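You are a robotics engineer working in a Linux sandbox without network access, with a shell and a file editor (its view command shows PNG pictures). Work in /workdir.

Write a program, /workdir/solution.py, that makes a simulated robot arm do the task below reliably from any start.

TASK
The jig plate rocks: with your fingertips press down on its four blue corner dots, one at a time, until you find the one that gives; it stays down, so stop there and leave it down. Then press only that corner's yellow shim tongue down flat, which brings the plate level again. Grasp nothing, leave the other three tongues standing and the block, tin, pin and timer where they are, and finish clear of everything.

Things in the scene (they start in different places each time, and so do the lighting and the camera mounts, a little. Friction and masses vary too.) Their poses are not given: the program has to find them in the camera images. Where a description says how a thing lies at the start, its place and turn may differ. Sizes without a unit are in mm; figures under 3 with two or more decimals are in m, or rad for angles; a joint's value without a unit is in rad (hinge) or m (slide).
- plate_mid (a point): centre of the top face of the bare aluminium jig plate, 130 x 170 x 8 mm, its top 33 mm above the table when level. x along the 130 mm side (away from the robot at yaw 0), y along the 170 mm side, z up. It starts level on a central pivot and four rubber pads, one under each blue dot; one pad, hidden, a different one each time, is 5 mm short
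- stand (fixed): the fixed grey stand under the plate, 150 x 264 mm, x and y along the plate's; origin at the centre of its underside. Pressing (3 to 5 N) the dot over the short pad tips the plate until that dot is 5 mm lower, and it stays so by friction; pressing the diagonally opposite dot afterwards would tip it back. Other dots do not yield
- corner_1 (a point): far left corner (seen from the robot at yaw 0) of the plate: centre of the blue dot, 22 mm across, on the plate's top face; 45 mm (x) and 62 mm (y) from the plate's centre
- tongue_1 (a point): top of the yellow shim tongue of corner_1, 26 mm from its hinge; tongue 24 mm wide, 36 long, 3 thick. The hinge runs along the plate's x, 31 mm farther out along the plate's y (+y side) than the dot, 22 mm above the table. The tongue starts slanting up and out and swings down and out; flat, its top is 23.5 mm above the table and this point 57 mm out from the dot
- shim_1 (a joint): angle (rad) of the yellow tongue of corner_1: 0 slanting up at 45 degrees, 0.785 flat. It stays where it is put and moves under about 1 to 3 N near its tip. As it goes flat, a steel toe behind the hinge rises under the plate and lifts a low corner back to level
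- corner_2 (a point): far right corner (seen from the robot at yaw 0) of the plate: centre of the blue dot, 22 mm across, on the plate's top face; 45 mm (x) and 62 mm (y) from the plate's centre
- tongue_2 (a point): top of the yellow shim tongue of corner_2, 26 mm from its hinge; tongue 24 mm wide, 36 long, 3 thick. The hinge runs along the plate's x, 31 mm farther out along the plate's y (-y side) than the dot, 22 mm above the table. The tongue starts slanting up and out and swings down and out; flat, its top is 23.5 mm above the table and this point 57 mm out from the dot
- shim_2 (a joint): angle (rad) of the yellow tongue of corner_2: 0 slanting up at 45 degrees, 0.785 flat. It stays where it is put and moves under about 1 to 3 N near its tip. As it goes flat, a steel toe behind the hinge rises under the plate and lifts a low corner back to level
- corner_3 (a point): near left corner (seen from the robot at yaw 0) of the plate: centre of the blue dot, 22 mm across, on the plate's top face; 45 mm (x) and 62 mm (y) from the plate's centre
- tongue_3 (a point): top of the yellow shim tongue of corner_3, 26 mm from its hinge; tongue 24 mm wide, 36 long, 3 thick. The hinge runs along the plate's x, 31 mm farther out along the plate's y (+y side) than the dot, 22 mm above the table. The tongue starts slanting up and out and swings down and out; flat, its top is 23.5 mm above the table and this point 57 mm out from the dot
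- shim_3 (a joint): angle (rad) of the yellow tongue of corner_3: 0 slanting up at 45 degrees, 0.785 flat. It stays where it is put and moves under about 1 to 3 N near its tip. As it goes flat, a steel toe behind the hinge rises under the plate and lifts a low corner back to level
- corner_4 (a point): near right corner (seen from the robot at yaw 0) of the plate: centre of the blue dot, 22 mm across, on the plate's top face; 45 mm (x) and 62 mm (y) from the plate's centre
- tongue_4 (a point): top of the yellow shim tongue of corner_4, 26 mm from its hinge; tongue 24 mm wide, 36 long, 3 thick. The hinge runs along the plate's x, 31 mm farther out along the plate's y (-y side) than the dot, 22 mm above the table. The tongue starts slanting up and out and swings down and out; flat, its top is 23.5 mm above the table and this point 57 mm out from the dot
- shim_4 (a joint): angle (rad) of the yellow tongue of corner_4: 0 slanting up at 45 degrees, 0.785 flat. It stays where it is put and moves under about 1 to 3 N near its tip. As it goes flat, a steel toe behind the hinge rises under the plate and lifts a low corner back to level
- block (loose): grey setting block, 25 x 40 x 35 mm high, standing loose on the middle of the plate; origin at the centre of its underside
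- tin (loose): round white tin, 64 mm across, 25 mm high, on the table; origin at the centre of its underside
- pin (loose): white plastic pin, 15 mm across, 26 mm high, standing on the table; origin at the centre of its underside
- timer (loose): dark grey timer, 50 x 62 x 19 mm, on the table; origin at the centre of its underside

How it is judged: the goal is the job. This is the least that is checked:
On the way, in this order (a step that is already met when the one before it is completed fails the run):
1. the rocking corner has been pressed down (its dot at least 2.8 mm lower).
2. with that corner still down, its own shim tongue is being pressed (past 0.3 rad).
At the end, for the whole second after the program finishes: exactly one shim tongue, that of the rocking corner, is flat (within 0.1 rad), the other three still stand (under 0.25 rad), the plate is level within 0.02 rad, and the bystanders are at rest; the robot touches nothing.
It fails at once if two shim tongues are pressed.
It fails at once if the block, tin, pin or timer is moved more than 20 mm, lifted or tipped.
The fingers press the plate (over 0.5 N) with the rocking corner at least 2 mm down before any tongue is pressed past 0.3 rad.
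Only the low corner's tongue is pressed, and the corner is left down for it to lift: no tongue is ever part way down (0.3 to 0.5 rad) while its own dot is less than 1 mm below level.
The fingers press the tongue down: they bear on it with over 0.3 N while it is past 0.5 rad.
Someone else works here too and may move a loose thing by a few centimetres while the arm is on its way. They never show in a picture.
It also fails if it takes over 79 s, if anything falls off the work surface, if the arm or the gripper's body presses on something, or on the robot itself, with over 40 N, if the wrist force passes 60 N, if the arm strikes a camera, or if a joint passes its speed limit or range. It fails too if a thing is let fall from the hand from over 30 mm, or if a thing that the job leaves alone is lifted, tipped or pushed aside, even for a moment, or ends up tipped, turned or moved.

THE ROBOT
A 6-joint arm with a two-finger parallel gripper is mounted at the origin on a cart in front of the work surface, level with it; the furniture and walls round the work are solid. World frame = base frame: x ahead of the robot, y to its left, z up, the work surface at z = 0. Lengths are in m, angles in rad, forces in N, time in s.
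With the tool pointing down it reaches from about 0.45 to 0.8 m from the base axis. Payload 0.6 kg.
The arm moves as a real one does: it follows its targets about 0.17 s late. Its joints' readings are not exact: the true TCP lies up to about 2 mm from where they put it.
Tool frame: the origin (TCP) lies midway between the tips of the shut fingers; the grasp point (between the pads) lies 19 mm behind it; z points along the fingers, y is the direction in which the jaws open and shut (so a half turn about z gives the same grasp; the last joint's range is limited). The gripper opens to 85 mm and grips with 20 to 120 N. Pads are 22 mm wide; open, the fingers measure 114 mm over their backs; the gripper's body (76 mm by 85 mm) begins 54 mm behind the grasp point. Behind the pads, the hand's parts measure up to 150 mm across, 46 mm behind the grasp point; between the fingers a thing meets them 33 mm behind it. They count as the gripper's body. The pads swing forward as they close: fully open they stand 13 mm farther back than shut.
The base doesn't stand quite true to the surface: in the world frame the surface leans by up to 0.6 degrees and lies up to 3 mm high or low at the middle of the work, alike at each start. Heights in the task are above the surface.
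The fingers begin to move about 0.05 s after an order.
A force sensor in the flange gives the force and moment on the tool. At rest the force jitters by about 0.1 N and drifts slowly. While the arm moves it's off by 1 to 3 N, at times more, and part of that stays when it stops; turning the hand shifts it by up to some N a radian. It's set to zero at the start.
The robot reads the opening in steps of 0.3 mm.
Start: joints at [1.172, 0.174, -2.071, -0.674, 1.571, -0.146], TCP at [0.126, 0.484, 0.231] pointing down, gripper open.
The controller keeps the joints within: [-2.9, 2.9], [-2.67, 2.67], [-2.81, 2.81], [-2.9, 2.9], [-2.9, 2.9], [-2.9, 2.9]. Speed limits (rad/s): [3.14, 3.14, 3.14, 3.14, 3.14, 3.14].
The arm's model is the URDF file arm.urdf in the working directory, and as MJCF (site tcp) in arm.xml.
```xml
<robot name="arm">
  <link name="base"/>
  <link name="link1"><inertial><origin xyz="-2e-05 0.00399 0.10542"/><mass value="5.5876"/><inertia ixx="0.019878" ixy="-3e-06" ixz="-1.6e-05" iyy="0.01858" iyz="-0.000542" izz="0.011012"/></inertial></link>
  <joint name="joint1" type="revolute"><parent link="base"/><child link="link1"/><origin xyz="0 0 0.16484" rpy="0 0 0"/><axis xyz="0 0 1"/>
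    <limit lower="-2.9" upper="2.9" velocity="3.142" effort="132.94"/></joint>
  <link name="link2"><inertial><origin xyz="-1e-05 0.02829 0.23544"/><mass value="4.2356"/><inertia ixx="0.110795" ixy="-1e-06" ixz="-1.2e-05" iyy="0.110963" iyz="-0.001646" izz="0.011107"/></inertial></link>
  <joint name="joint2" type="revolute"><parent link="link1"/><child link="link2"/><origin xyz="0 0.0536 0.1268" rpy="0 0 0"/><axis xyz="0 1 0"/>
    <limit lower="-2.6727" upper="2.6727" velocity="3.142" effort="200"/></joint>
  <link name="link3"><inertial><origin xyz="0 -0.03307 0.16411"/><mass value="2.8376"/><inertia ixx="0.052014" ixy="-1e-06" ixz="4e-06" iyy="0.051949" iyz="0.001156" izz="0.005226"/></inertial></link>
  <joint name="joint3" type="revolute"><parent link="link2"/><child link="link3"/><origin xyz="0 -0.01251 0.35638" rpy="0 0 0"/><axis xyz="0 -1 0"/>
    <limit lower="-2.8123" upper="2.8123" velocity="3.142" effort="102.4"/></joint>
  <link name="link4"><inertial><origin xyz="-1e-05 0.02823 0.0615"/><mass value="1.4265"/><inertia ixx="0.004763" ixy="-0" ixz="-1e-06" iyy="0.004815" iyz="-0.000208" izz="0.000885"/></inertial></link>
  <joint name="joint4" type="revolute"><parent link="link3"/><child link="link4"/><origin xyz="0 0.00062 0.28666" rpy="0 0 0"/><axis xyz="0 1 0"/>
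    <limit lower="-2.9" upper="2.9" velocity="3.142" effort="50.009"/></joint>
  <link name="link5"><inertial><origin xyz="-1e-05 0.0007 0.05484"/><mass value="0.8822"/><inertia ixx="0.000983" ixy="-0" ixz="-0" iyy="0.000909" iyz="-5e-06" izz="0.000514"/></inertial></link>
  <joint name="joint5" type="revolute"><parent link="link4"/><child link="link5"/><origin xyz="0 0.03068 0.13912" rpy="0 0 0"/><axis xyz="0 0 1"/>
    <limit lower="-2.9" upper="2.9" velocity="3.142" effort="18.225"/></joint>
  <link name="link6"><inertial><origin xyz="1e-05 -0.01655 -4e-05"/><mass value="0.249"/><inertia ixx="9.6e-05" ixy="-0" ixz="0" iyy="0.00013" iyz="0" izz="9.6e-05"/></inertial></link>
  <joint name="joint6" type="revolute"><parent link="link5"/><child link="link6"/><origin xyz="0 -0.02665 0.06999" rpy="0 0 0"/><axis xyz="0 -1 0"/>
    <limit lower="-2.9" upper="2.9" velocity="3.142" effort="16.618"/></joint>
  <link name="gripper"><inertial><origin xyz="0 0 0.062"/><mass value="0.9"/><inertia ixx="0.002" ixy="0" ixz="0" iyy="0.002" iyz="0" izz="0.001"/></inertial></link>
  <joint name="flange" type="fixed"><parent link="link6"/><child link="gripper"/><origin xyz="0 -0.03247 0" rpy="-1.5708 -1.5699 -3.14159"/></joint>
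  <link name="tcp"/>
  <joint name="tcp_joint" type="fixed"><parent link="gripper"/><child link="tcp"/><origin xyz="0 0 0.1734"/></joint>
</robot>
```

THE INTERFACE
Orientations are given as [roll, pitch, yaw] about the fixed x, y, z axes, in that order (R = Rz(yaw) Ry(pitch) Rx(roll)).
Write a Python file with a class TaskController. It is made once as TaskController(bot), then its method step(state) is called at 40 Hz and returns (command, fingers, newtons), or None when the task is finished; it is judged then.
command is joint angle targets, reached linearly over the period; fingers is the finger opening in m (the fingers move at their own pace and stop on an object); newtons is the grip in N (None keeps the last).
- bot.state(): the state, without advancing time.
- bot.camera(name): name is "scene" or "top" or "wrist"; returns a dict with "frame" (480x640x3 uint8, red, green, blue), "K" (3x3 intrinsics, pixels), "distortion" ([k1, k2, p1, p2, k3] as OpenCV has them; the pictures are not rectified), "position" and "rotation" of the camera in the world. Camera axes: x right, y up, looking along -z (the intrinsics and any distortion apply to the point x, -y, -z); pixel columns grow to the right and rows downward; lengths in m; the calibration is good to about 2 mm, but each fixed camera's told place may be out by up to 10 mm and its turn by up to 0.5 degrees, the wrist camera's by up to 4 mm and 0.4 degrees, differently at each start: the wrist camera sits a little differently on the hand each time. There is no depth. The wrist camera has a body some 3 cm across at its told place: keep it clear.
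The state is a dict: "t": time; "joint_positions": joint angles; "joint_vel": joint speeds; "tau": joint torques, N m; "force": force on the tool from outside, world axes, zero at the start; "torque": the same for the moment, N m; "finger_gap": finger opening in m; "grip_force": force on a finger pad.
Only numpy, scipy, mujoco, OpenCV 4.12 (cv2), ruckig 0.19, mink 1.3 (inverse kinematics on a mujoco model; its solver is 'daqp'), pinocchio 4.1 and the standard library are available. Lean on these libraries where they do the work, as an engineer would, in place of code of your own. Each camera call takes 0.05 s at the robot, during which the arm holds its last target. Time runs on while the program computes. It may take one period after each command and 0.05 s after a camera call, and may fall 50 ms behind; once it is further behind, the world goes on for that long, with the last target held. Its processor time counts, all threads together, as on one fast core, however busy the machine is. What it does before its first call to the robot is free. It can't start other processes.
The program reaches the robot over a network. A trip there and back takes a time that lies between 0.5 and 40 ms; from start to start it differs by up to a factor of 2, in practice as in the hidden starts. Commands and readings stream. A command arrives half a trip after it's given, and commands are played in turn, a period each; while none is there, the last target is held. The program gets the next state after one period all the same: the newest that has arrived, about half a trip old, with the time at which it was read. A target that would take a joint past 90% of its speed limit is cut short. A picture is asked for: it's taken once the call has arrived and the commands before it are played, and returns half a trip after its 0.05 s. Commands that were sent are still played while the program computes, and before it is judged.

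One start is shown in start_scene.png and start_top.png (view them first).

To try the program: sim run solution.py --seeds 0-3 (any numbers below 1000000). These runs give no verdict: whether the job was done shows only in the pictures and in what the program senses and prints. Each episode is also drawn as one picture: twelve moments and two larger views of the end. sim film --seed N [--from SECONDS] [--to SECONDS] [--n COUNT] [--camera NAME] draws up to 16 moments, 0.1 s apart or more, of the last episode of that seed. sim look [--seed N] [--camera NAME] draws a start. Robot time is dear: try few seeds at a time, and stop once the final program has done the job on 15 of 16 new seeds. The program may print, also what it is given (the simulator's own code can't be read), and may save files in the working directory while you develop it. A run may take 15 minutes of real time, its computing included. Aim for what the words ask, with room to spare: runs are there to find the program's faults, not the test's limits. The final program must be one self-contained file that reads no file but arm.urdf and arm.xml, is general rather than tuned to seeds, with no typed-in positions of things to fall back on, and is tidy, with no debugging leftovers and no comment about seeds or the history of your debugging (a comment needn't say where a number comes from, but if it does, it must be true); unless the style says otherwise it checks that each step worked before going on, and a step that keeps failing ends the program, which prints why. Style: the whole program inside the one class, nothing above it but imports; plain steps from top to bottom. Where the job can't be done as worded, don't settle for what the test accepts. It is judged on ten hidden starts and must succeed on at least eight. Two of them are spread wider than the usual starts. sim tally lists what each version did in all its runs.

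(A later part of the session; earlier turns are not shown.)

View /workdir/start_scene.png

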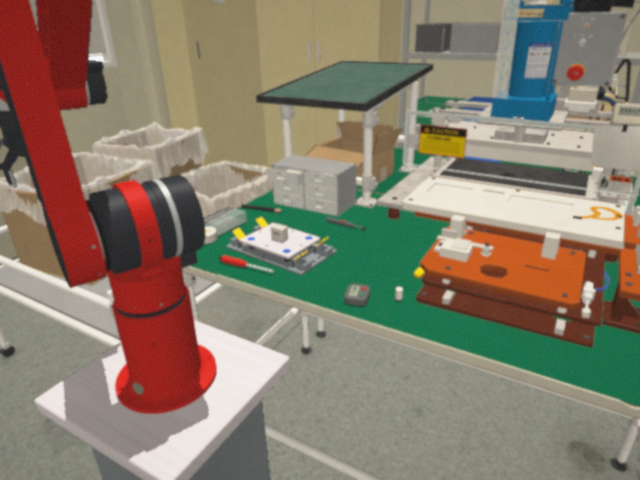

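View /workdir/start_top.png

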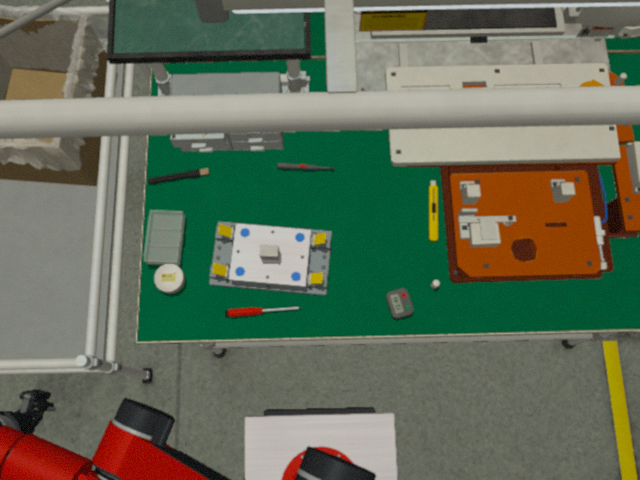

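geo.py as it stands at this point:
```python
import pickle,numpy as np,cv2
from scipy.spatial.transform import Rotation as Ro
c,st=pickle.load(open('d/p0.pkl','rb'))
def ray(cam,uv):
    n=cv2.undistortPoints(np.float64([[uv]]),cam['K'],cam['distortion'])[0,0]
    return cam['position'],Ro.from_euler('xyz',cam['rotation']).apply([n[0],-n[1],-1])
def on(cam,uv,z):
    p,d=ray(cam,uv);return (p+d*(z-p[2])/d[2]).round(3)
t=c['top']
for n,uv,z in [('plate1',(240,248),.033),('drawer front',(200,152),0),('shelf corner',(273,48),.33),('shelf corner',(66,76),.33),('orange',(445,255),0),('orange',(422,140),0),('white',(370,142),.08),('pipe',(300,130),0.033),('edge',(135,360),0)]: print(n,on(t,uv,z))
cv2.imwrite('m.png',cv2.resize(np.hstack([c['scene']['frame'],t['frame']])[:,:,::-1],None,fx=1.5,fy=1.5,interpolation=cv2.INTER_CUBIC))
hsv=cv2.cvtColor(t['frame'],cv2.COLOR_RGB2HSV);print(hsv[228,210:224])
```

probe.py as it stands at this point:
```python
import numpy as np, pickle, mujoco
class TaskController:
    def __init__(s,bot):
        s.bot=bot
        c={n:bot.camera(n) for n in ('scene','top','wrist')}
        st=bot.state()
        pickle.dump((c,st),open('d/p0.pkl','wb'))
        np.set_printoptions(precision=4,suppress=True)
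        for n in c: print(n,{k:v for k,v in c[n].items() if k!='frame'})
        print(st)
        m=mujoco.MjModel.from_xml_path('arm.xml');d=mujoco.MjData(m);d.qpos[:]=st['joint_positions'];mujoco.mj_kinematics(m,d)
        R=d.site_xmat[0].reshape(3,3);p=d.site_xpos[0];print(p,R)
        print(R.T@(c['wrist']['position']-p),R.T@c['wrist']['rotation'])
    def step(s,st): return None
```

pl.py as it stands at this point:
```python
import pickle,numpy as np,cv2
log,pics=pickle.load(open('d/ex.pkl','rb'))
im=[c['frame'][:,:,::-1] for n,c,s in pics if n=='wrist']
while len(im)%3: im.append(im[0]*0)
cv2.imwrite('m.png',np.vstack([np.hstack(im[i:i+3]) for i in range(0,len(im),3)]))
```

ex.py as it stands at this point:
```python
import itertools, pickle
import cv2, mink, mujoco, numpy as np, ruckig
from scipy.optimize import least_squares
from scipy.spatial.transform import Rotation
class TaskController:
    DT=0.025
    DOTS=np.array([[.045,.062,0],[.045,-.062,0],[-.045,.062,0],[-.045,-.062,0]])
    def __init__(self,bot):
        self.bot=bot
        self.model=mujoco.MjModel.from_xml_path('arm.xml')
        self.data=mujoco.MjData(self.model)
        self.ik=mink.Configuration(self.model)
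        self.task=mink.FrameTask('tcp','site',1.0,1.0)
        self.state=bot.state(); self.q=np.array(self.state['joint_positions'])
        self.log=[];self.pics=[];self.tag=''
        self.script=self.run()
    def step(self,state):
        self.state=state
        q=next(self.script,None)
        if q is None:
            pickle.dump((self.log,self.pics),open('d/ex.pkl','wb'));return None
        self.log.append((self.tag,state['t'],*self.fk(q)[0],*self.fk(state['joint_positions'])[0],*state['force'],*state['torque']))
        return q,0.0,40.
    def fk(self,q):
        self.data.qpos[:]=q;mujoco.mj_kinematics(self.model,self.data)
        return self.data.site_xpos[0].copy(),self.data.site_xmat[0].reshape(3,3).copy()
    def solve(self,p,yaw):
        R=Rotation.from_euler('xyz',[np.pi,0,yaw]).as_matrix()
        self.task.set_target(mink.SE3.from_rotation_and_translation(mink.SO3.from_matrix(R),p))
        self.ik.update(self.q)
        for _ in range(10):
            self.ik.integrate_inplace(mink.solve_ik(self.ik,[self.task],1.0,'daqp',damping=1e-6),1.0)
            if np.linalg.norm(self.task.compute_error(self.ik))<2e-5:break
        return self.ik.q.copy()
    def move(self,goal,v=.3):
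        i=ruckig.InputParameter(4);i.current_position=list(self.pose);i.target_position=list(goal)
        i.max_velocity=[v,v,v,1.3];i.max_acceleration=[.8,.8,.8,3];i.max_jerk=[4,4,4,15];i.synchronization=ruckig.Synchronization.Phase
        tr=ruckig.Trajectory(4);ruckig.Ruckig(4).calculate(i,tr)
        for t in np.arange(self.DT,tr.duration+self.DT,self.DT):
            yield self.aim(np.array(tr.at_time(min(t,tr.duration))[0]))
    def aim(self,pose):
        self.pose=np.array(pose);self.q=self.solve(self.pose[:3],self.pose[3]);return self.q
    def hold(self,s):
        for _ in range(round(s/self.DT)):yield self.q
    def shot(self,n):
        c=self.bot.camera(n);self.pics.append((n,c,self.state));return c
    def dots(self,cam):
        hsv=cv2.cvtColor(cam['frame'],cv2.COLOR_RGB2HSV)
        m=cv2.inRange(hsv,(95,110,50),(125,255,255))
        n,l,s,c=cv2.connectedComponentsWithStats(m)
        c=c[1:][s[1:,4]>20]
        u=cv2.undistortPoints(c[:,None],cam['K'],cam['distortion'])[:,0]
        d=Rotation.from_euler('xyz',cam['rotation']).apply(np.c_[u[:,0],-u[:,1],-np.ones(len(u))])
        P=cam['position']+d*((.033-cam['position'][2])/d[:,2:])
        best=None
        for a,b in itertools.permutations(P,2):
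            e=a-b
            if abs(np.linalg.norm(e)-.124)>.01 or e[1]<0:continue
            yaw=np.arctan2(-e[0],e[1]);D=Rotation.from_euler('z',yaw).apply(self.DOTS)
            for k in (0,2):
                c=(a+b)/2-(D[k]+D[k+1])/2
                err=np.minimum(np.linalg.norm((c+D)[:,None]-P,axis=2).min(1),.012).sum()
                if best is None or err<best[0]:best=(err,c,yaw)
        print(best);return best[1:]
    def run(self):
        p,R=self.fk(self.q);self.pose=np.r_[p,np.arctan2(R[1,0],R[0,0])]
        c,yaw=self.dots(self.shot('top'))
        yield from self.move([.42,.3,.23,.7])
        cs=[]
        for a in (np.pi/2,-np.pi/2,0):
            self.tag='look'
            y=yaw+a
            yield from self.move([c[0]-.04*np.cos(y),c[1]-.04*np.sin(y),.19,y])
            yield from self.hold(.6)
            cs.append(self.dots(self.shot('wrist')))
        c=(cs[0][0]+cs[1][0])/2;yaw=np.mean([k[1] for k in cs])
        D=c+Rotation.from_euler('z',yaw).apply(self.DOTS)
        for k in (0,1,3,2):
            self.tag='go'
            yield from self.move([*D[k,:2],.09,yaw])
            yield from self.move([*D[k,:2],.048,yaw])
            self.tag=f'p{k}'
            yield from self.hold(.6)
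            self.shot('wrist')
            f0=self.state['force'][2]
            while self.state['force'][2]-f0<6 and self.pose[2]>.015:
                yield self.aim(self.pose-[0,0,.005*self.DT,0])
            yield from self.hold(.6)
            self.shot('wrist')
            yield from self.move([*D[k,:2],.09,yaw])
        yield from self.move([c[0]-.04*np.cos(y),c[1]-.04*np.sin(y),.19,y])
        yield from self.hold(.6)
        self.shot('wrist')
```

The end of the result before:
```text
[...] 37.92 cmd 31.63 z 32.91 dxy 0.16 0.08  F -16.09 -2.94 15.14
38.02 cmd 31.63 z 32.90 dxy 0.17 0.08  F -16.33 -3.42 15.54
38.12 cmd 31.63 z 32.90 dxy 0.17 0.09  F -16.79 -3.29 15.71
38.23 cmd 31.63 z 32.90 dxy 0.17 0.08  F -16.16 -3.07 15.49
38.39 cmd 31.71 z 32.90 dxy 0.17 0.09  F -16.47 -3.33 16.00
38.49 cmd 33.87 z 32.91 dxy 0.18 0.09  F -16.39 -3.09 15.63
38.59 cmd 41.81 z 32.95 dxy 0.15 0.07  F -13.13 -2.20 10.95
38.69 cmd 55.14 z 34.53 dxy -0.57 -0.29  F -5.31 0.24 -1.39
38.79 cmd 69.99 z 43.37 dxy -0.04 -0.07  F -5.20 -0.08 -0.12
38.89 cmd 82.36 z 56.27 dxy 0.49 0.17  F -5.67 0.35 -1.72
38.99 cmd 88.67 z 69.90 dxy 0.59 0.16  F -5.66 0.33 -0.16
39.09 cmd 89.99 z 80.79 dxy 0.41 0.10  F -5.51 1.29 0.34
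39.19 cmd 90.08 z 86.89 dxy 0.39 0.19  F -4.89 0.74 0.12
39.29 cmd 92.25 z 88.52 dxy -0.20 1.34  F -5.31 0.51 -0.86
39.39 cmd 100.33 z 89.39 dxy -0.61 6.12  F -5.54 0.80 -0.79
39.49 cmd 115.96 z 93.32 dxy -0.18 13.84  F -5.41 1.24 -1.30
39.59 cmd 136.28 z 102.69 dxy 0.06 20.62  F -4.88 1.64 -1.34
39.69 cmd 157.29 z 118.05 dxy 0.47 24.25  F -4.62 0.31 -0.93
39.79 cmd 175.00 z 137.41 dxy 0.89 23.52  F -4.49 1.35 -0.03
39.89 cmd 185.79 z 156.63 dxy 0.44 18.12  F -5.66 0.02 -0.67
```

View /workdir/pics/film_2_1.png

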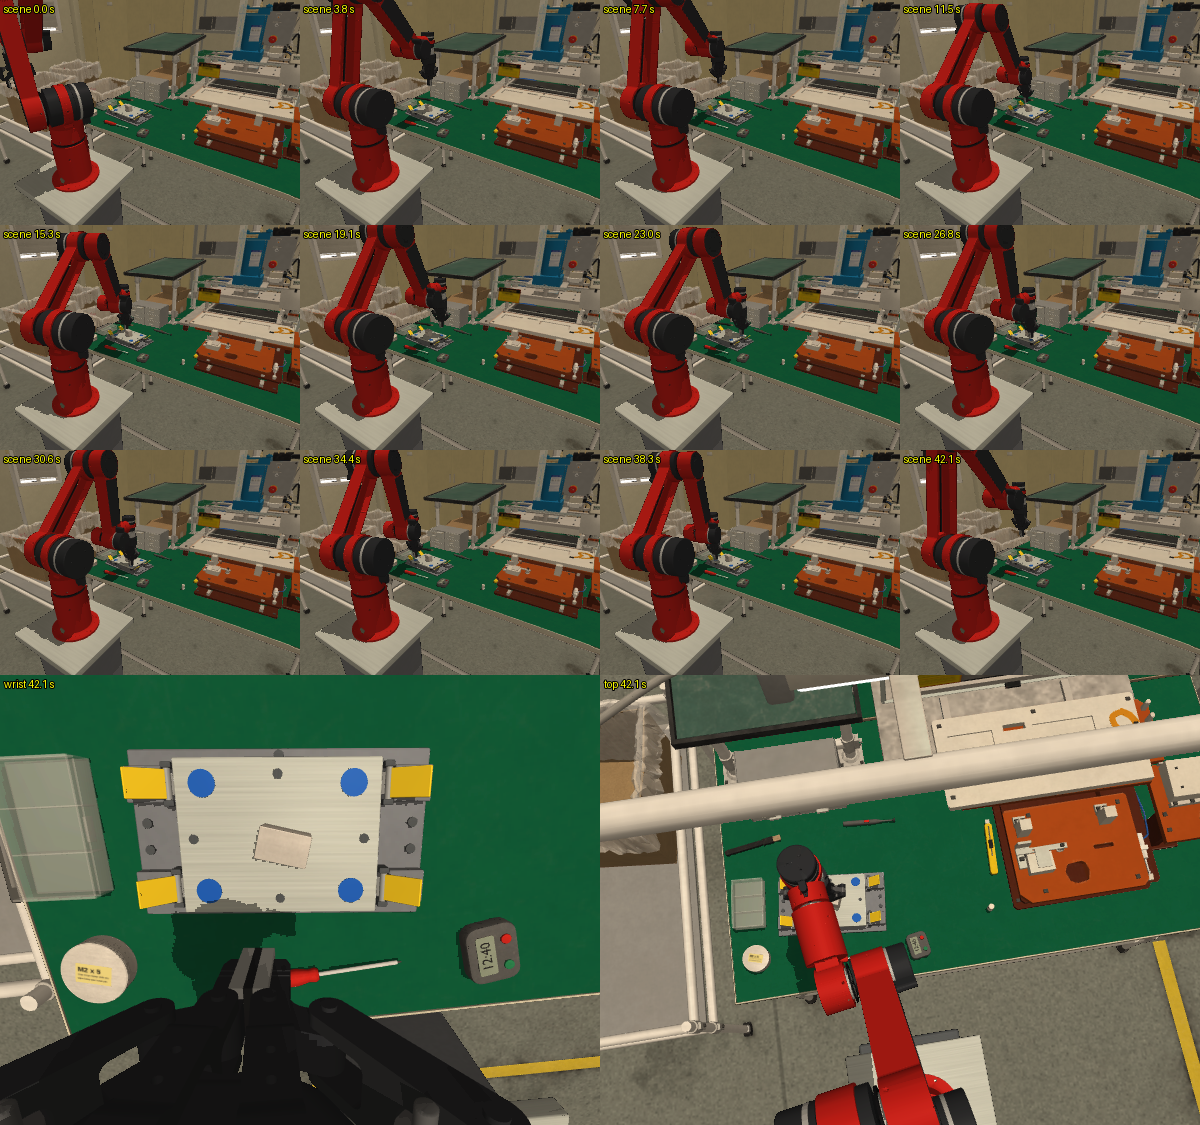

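```bash
cd /workdir; cat >> geo.py <<'E'
def tri(a,b):
    p,d=ray(c['scene'],np.array(a)/1.5);q,e=ray(c['top'],(np.array(b)-[960,0])/1.5)
    s=np.linalg.lstsq(np.c_[d,-e],q-p,rcond=None)[0];return (p+s[0]*d).round(3),(q+s[1]*e).round(3)
print('bed corner',tri((580,307),(1517,217)))
print('shelf',tri((567,167),(1370,68)))
print('orange part',tri((697,340),(1643,240)))
print('orange corner',tri((640,405),(1632,350)))
print('drawer top', [on(c['scene'],np.array((518,268))/1.5,z) for z in (.08,.1,.12)], on(c['scene'],np.array((518,329))/1.5,0))
E
python geo.py | tail -5
```

```text
bed corner (array([ 0.634, -0.127,  0.135]), array([ 0.65 , -0.155,  0.146]))
shelf (array([ 0.812, -0.009,  0.33 ]), array([0.801, 0.013, 0.323]))
orange part (array([ 0.601, -0.336,  0.133]), array([ 0.596, -0.323,  0.128]))
orange corner (array([ 0.464, -0.302,  0.078]), array([ 0.456, -0.289,  0.073]))
drawer top [array([0.92 , 0.154, 0.08 ]), array([0.865, 0.123, 0.1  ]), array([0.811, 0.093, 0.12 ])] [0.779 0.074 0.   ]
```

```bash
cd /workdir; python -c "
import pickle,cv2,numpy as np
c,st=pickle.load(open('d/p0.pkl','rb'))
a=cv2.resize(c['scene']['frame'][130:310,340:580,::-1],None,fx=4,fy=4,interpolation=cv2.INTER_CUBIC)
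b=cv2.resize(c['top']['frame'][50:230,290:530,::-1],None,fx=4,fy=4,interpolation=cv2.INTER_CUBIC)
cv2.imwrite('m.png',np.hstack([a,b]))"
```

View /workdir/m.png

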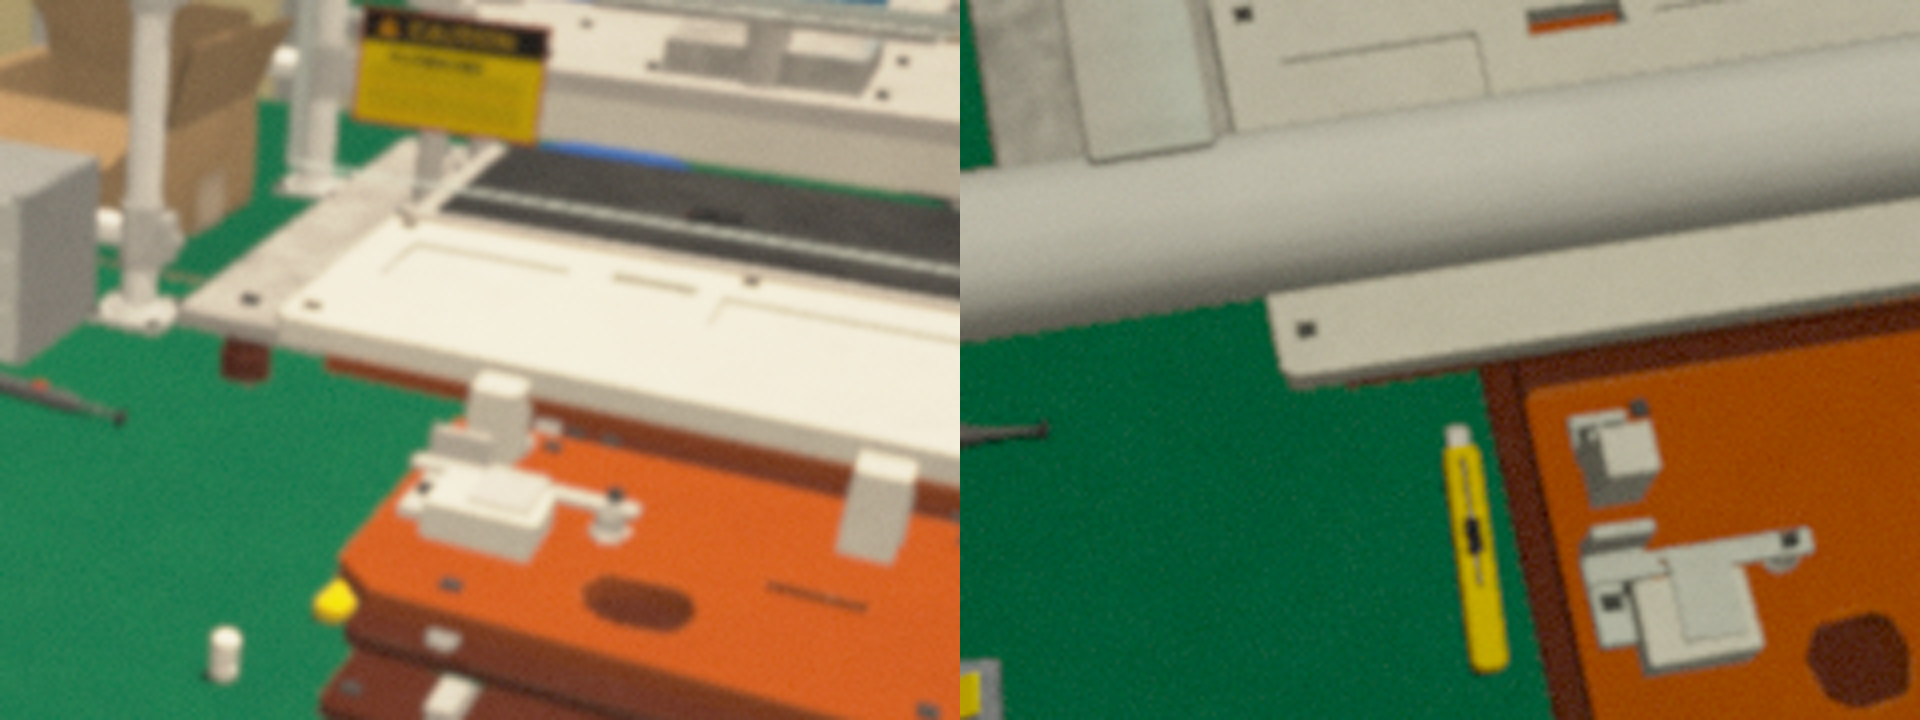

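```bash
cd /workdir; cat >> geo.py <<'E'
def t2(a,b): return tri(np.array(a)*1.5,np.array(b)*1.5+[960,0])
print('bed corner',t2((410,208),(371.7,143.7)))
print('bolt',t2((418,206),(376.5,132.3)))
print('foot',on(c['scene'],(401,225),0), [on(c['scene'],(385,205),z) for z in (.04,.06,.08)])
print('sign',[on(c['scene'],(428,160),z) for z in (.15,.2,.25,.3)])
E
python geo.py | tail -4
```

```text
bed corner (array([ 0.672, -0.175,  0.123]), array([ 0.664, -0.16 ,  0.117]))
bolt (array([ 0.694, -0.188,  0.124]), array([ 0.687, -0.174,  0.118]))
foot [ 0.826 -0.093  0.   ] [array([ 0.858, -0.023,  0.04 ]), array([ 0.81 , -0.044,  0.06 ]), array([ 0.763, -0.065,  0.08 ])]
sign [array([ 1.032, -0.088,  0.15 ]), array([ 0.858, -0.148,  0.2  ]), array([ 0.685, -0.208,  0.25 ]), array([ 0.511, -0.268,  0.3  ])]
```

```bash
cd /workdir; python - <<'E'
s=open('ex.py').read()
s=s[:s.index("    def run(self):")]+'''    def run(self):
        cam=self.shot('top');c,yaw=self.dots(cam)
        pickle.dump((cam,self.bot.camera('scene'),c,yaw),open('d/top_%d_%d.pkl'%(c[0]*1e4,c[1]*1e4),'wb'))
        print('T2',(c+Rotation.from_euler('z',yaw).apply([.045,-.114,0])).round(3),'T1',(c+Rotation.from_euler('z',yaw).apply([.045,.114,0])).round(3),c.round(3),round(yaw,2))
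        return
        yield
'''
open('probe.py','w').write(s)
E
sim run probe.py --seeds 2-25 | grep T2
```

```text
    T2 [ 0.536 -0.097  0.033] T1 [0.61  0.119 0.033] [0.531 0.025 0.033] -0.33
    T2 [ 0.662 -0.148  0.033] T1 [0.611 0.074 0.033] [ 0.592 -0.047  0.033] 0.23
    T2 [ 0.516 -0.146  0.033] T1 [0.511 0.082 0.033] [ 0.468 -0.033  0.033] 0.02
    T2 [ 0.651 -0.121  0.033] T1 [0.616 0.104 0.033] [ 0.589 -0.016  0.033] 0.16
    T2 [ 0.511 -0.034  0.033] T1 [0.562 0.189 0.033] [0.492 0.088 0.033] -0.22
    T2 [ 0.563 -0.118  0.033] T1 [0.655 0.091 0.033] [0.568 0.004 0.033] -0.41
    T2 [ 0.56  -0.045  0.033] T1 [0.56  0.183 0.033] [0.515 0.068 0.033] 0.0
    T2 [ 0.614 -0.128  0.033] T1 [0.589 0.099 0.033] [ 0.557 -0.019  0.033] 0.11
    T2 [ 0.508 -0.144  0.033] T1 [0.605 0.063 0.033] [ 0.516 -0.021  0.033] -0.44
    T2 [ 0.607 -0.085  0.033] T1 [0.598 0.143 0.033] [0.558 0.027 0.033] 0.04
    T2 [ 0.609 -0.159  0.033] T1 [0.606 0.069 0.033] [ 0.562 -0.045  0.033] 0.01
    T2 [ 0.561 -0.029  0.033] T1 [0.601 0.196 0.033] [0.537 0.091 0.033] -0.18
    T2 [ 0.591 -0.115  0.033] T1 [0.632 0.109 0.033] [0.567 0.005 0.033] -0.18
    T2 [ 0.589 -0.033  0.033] T1 [0.576 0.195 0.033] [0.537 0.079 0.033] 0.06
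    T2 [ 0.495 -0.188  0.033] T1 [0.544 0.035 0.033] [ 0.475 -0.067  0.033] -0.22
    T2 [ 0.57  -0.054  0.033] T1 [0.592 0.173 0.033] [0.536 0.064 0.033] -0.1
    T2 [ 0.541 -0.094  0.033] T1 [0.536 0.134 0.033] [0.494 0.019 0.033] 0.02
    T2 [0.525 0.009 0.033] T1 [0.652 0.198 0.033] [0.551 0.129 0.033] -0.59
    T2 [ 0.573 -0.06   0.033] T1 [0.624 0.162 0.033] [0.555 0.061 0.033] -0.23
    T2 [0.551 0.015 0.033] T1 [0.609 0.235 0.033] [0.536 0.136 0.033] -0.26
    T2 [ 0.583 -0.156  0.033] T1 [0.617 0.069 0.033] [ 0.555 -0.036  0.033] -0.15
    T2 [ 0.529 -0.028  0.033] T1 [0.622 0.18  0.033] [0.534 0.094 0.033] -0.42
    T2 [ 0.627 -0.139  0.033] T1 [0.586 0.085 0.033] [ 0.562 -0.035  0.033] 0.18
    T2 [ 0.604 -0.169  0.033] T1 [0.628 0.058 0.033] [ 0.571 -0.05   0.033] -0.1
```

```bash
cd /workdir; python - <<'E'
s=open('ex.py').read()
s=s[:s.index("    def run(self):")]+'''    def run(self):
        p,R=self.fk(self.q);self.pose=np.r_[p,np.arctan2(R[1,0],R[0,0])]
        yield from self.move([.42,.3,.23,.7])
        for g in ([.62,.1,.22,0],[.62,-.05,.22,0],[.62,-.2,.22,0],[.52,-.15,.2,0],[.62,-.1,.22,-1.57],[.55,-.2,.22,-1.57]):
            yield from self.move(g)
            yield from self.hold(.5)
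            self.shot('wrist')
'''
open('probe.py','w').write(s)
E
sim run probe.py --seeds 3; python pl.py
```

View /workdir/m.png

```text
seed 3: ran (13.45 s)
  peaks (forces smoothed over 0.04 s; joint_speed as a share of its limit): {'wrist_N': 1.29, 'joint_speed': 0.45}
seed 3 drawn, picture: /workdir/pics/film_27_3.png
1 run
```

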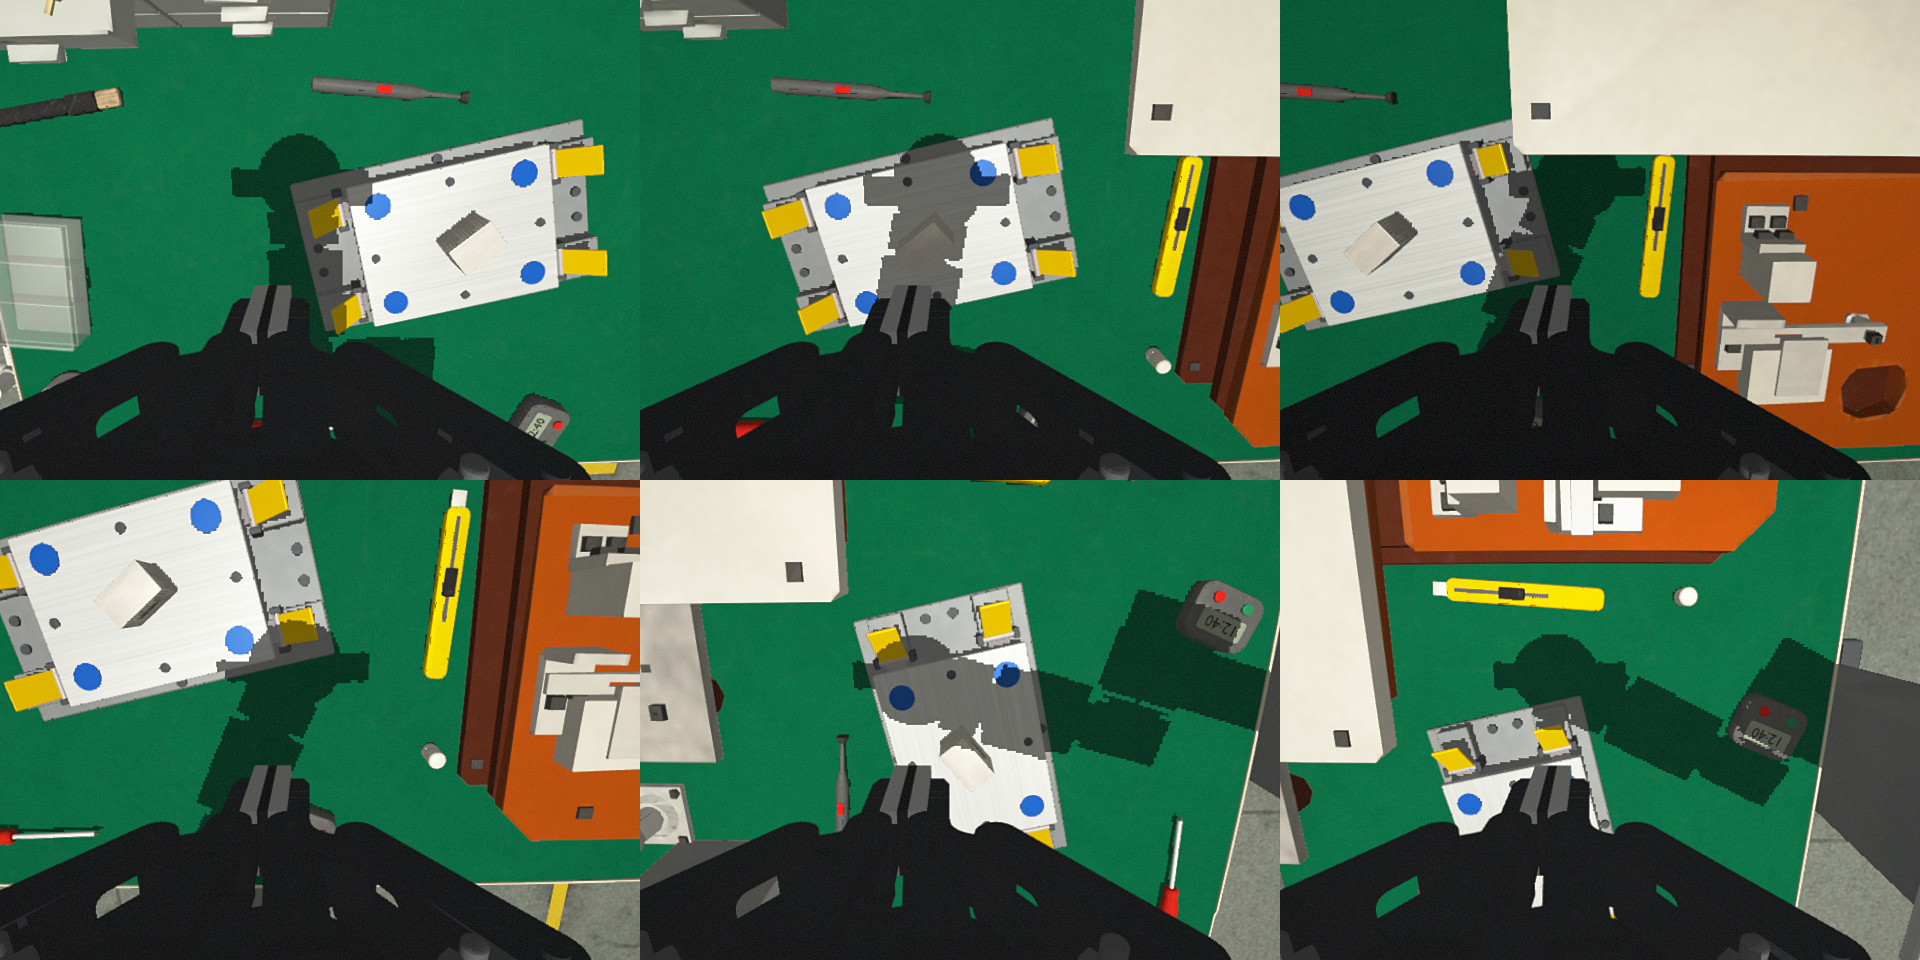

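```bash
cd /workdir; cp d/ex.pkl d/bed.pkl; cat > geo2.py <<'E'
import pickle,numpy as np,cv2
from scipy.spatial.transform import Rotation as Ro
log,pics=pickle.load(open('d/bed.pkl','rb'));C=[p[1] for p in pics]
def ray(cam,uv):
    n=cv2.undistortPoints(np.float64([[uv]]),cam['K'],cam['distortion'])[0,0]
    d=Ro.from_euler('xyz',cam['rotation']).apply([n[0],-n[1],-1]);return cam['position'],d/np.linalg.norm(d)
def tri(o):
    A=0;b=0
    for i,uv in o.items():
        p,d=ray(C[i],uv);M=np.eye(3)-np.outer(d,d);A=A+M;b=b+M@p
    return np.linalg.solve(A,b).round(4)
def on(i,uv,z):
    p,d=ray(C[i],uv);return (p+d*(z-p[2])/d[2]).round(3)
print('bolt',tri({1:(521,112),2:(260.5,111),4:(154,92),5:(62,258)}))
print('corner',tri({1:(492,148),2:(234,147)}),tri({1:(498,154),2:(241,154)}))
print('dot2',tri({0:(524,173),1:(343,173),2:(159,173),3:(205,36),4:(262,218)}))
print('tongue2',tri({0:(580,161),1:(397,160),2:(212,160),4:(246,163)}))
print('drawer',on(0,(330,25),0),on(0,(135,47),.11),on(0,(35,62),.09))
print('base corner',on(4,(80,282),.07))
print('orange',on(2,(440,172),.075),tri({2:(492,262),3:(600,75)}))
E
python geo2.py
```

```text
bolt [ 0.6951 -0.1852  0.1244]
corner [ 0.6748 -0.1691  0.1269] [ 0.6711 -0.173   0.1271]
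dot2 [ 0.6478 -0.0892  0.0344]
tongue2 [ 0.6585 -0.1341  0.0352]
drawer [0.765 0.071 0.   ] [0.732 0.19  0.11 ] [0.727 0.264 0.09 ]
base corner [ 0.79  -0.046  0.07 ]
orange [ 0.654 -0.306  0.075] [ 0.6107 -0.3166  0.1342]
```

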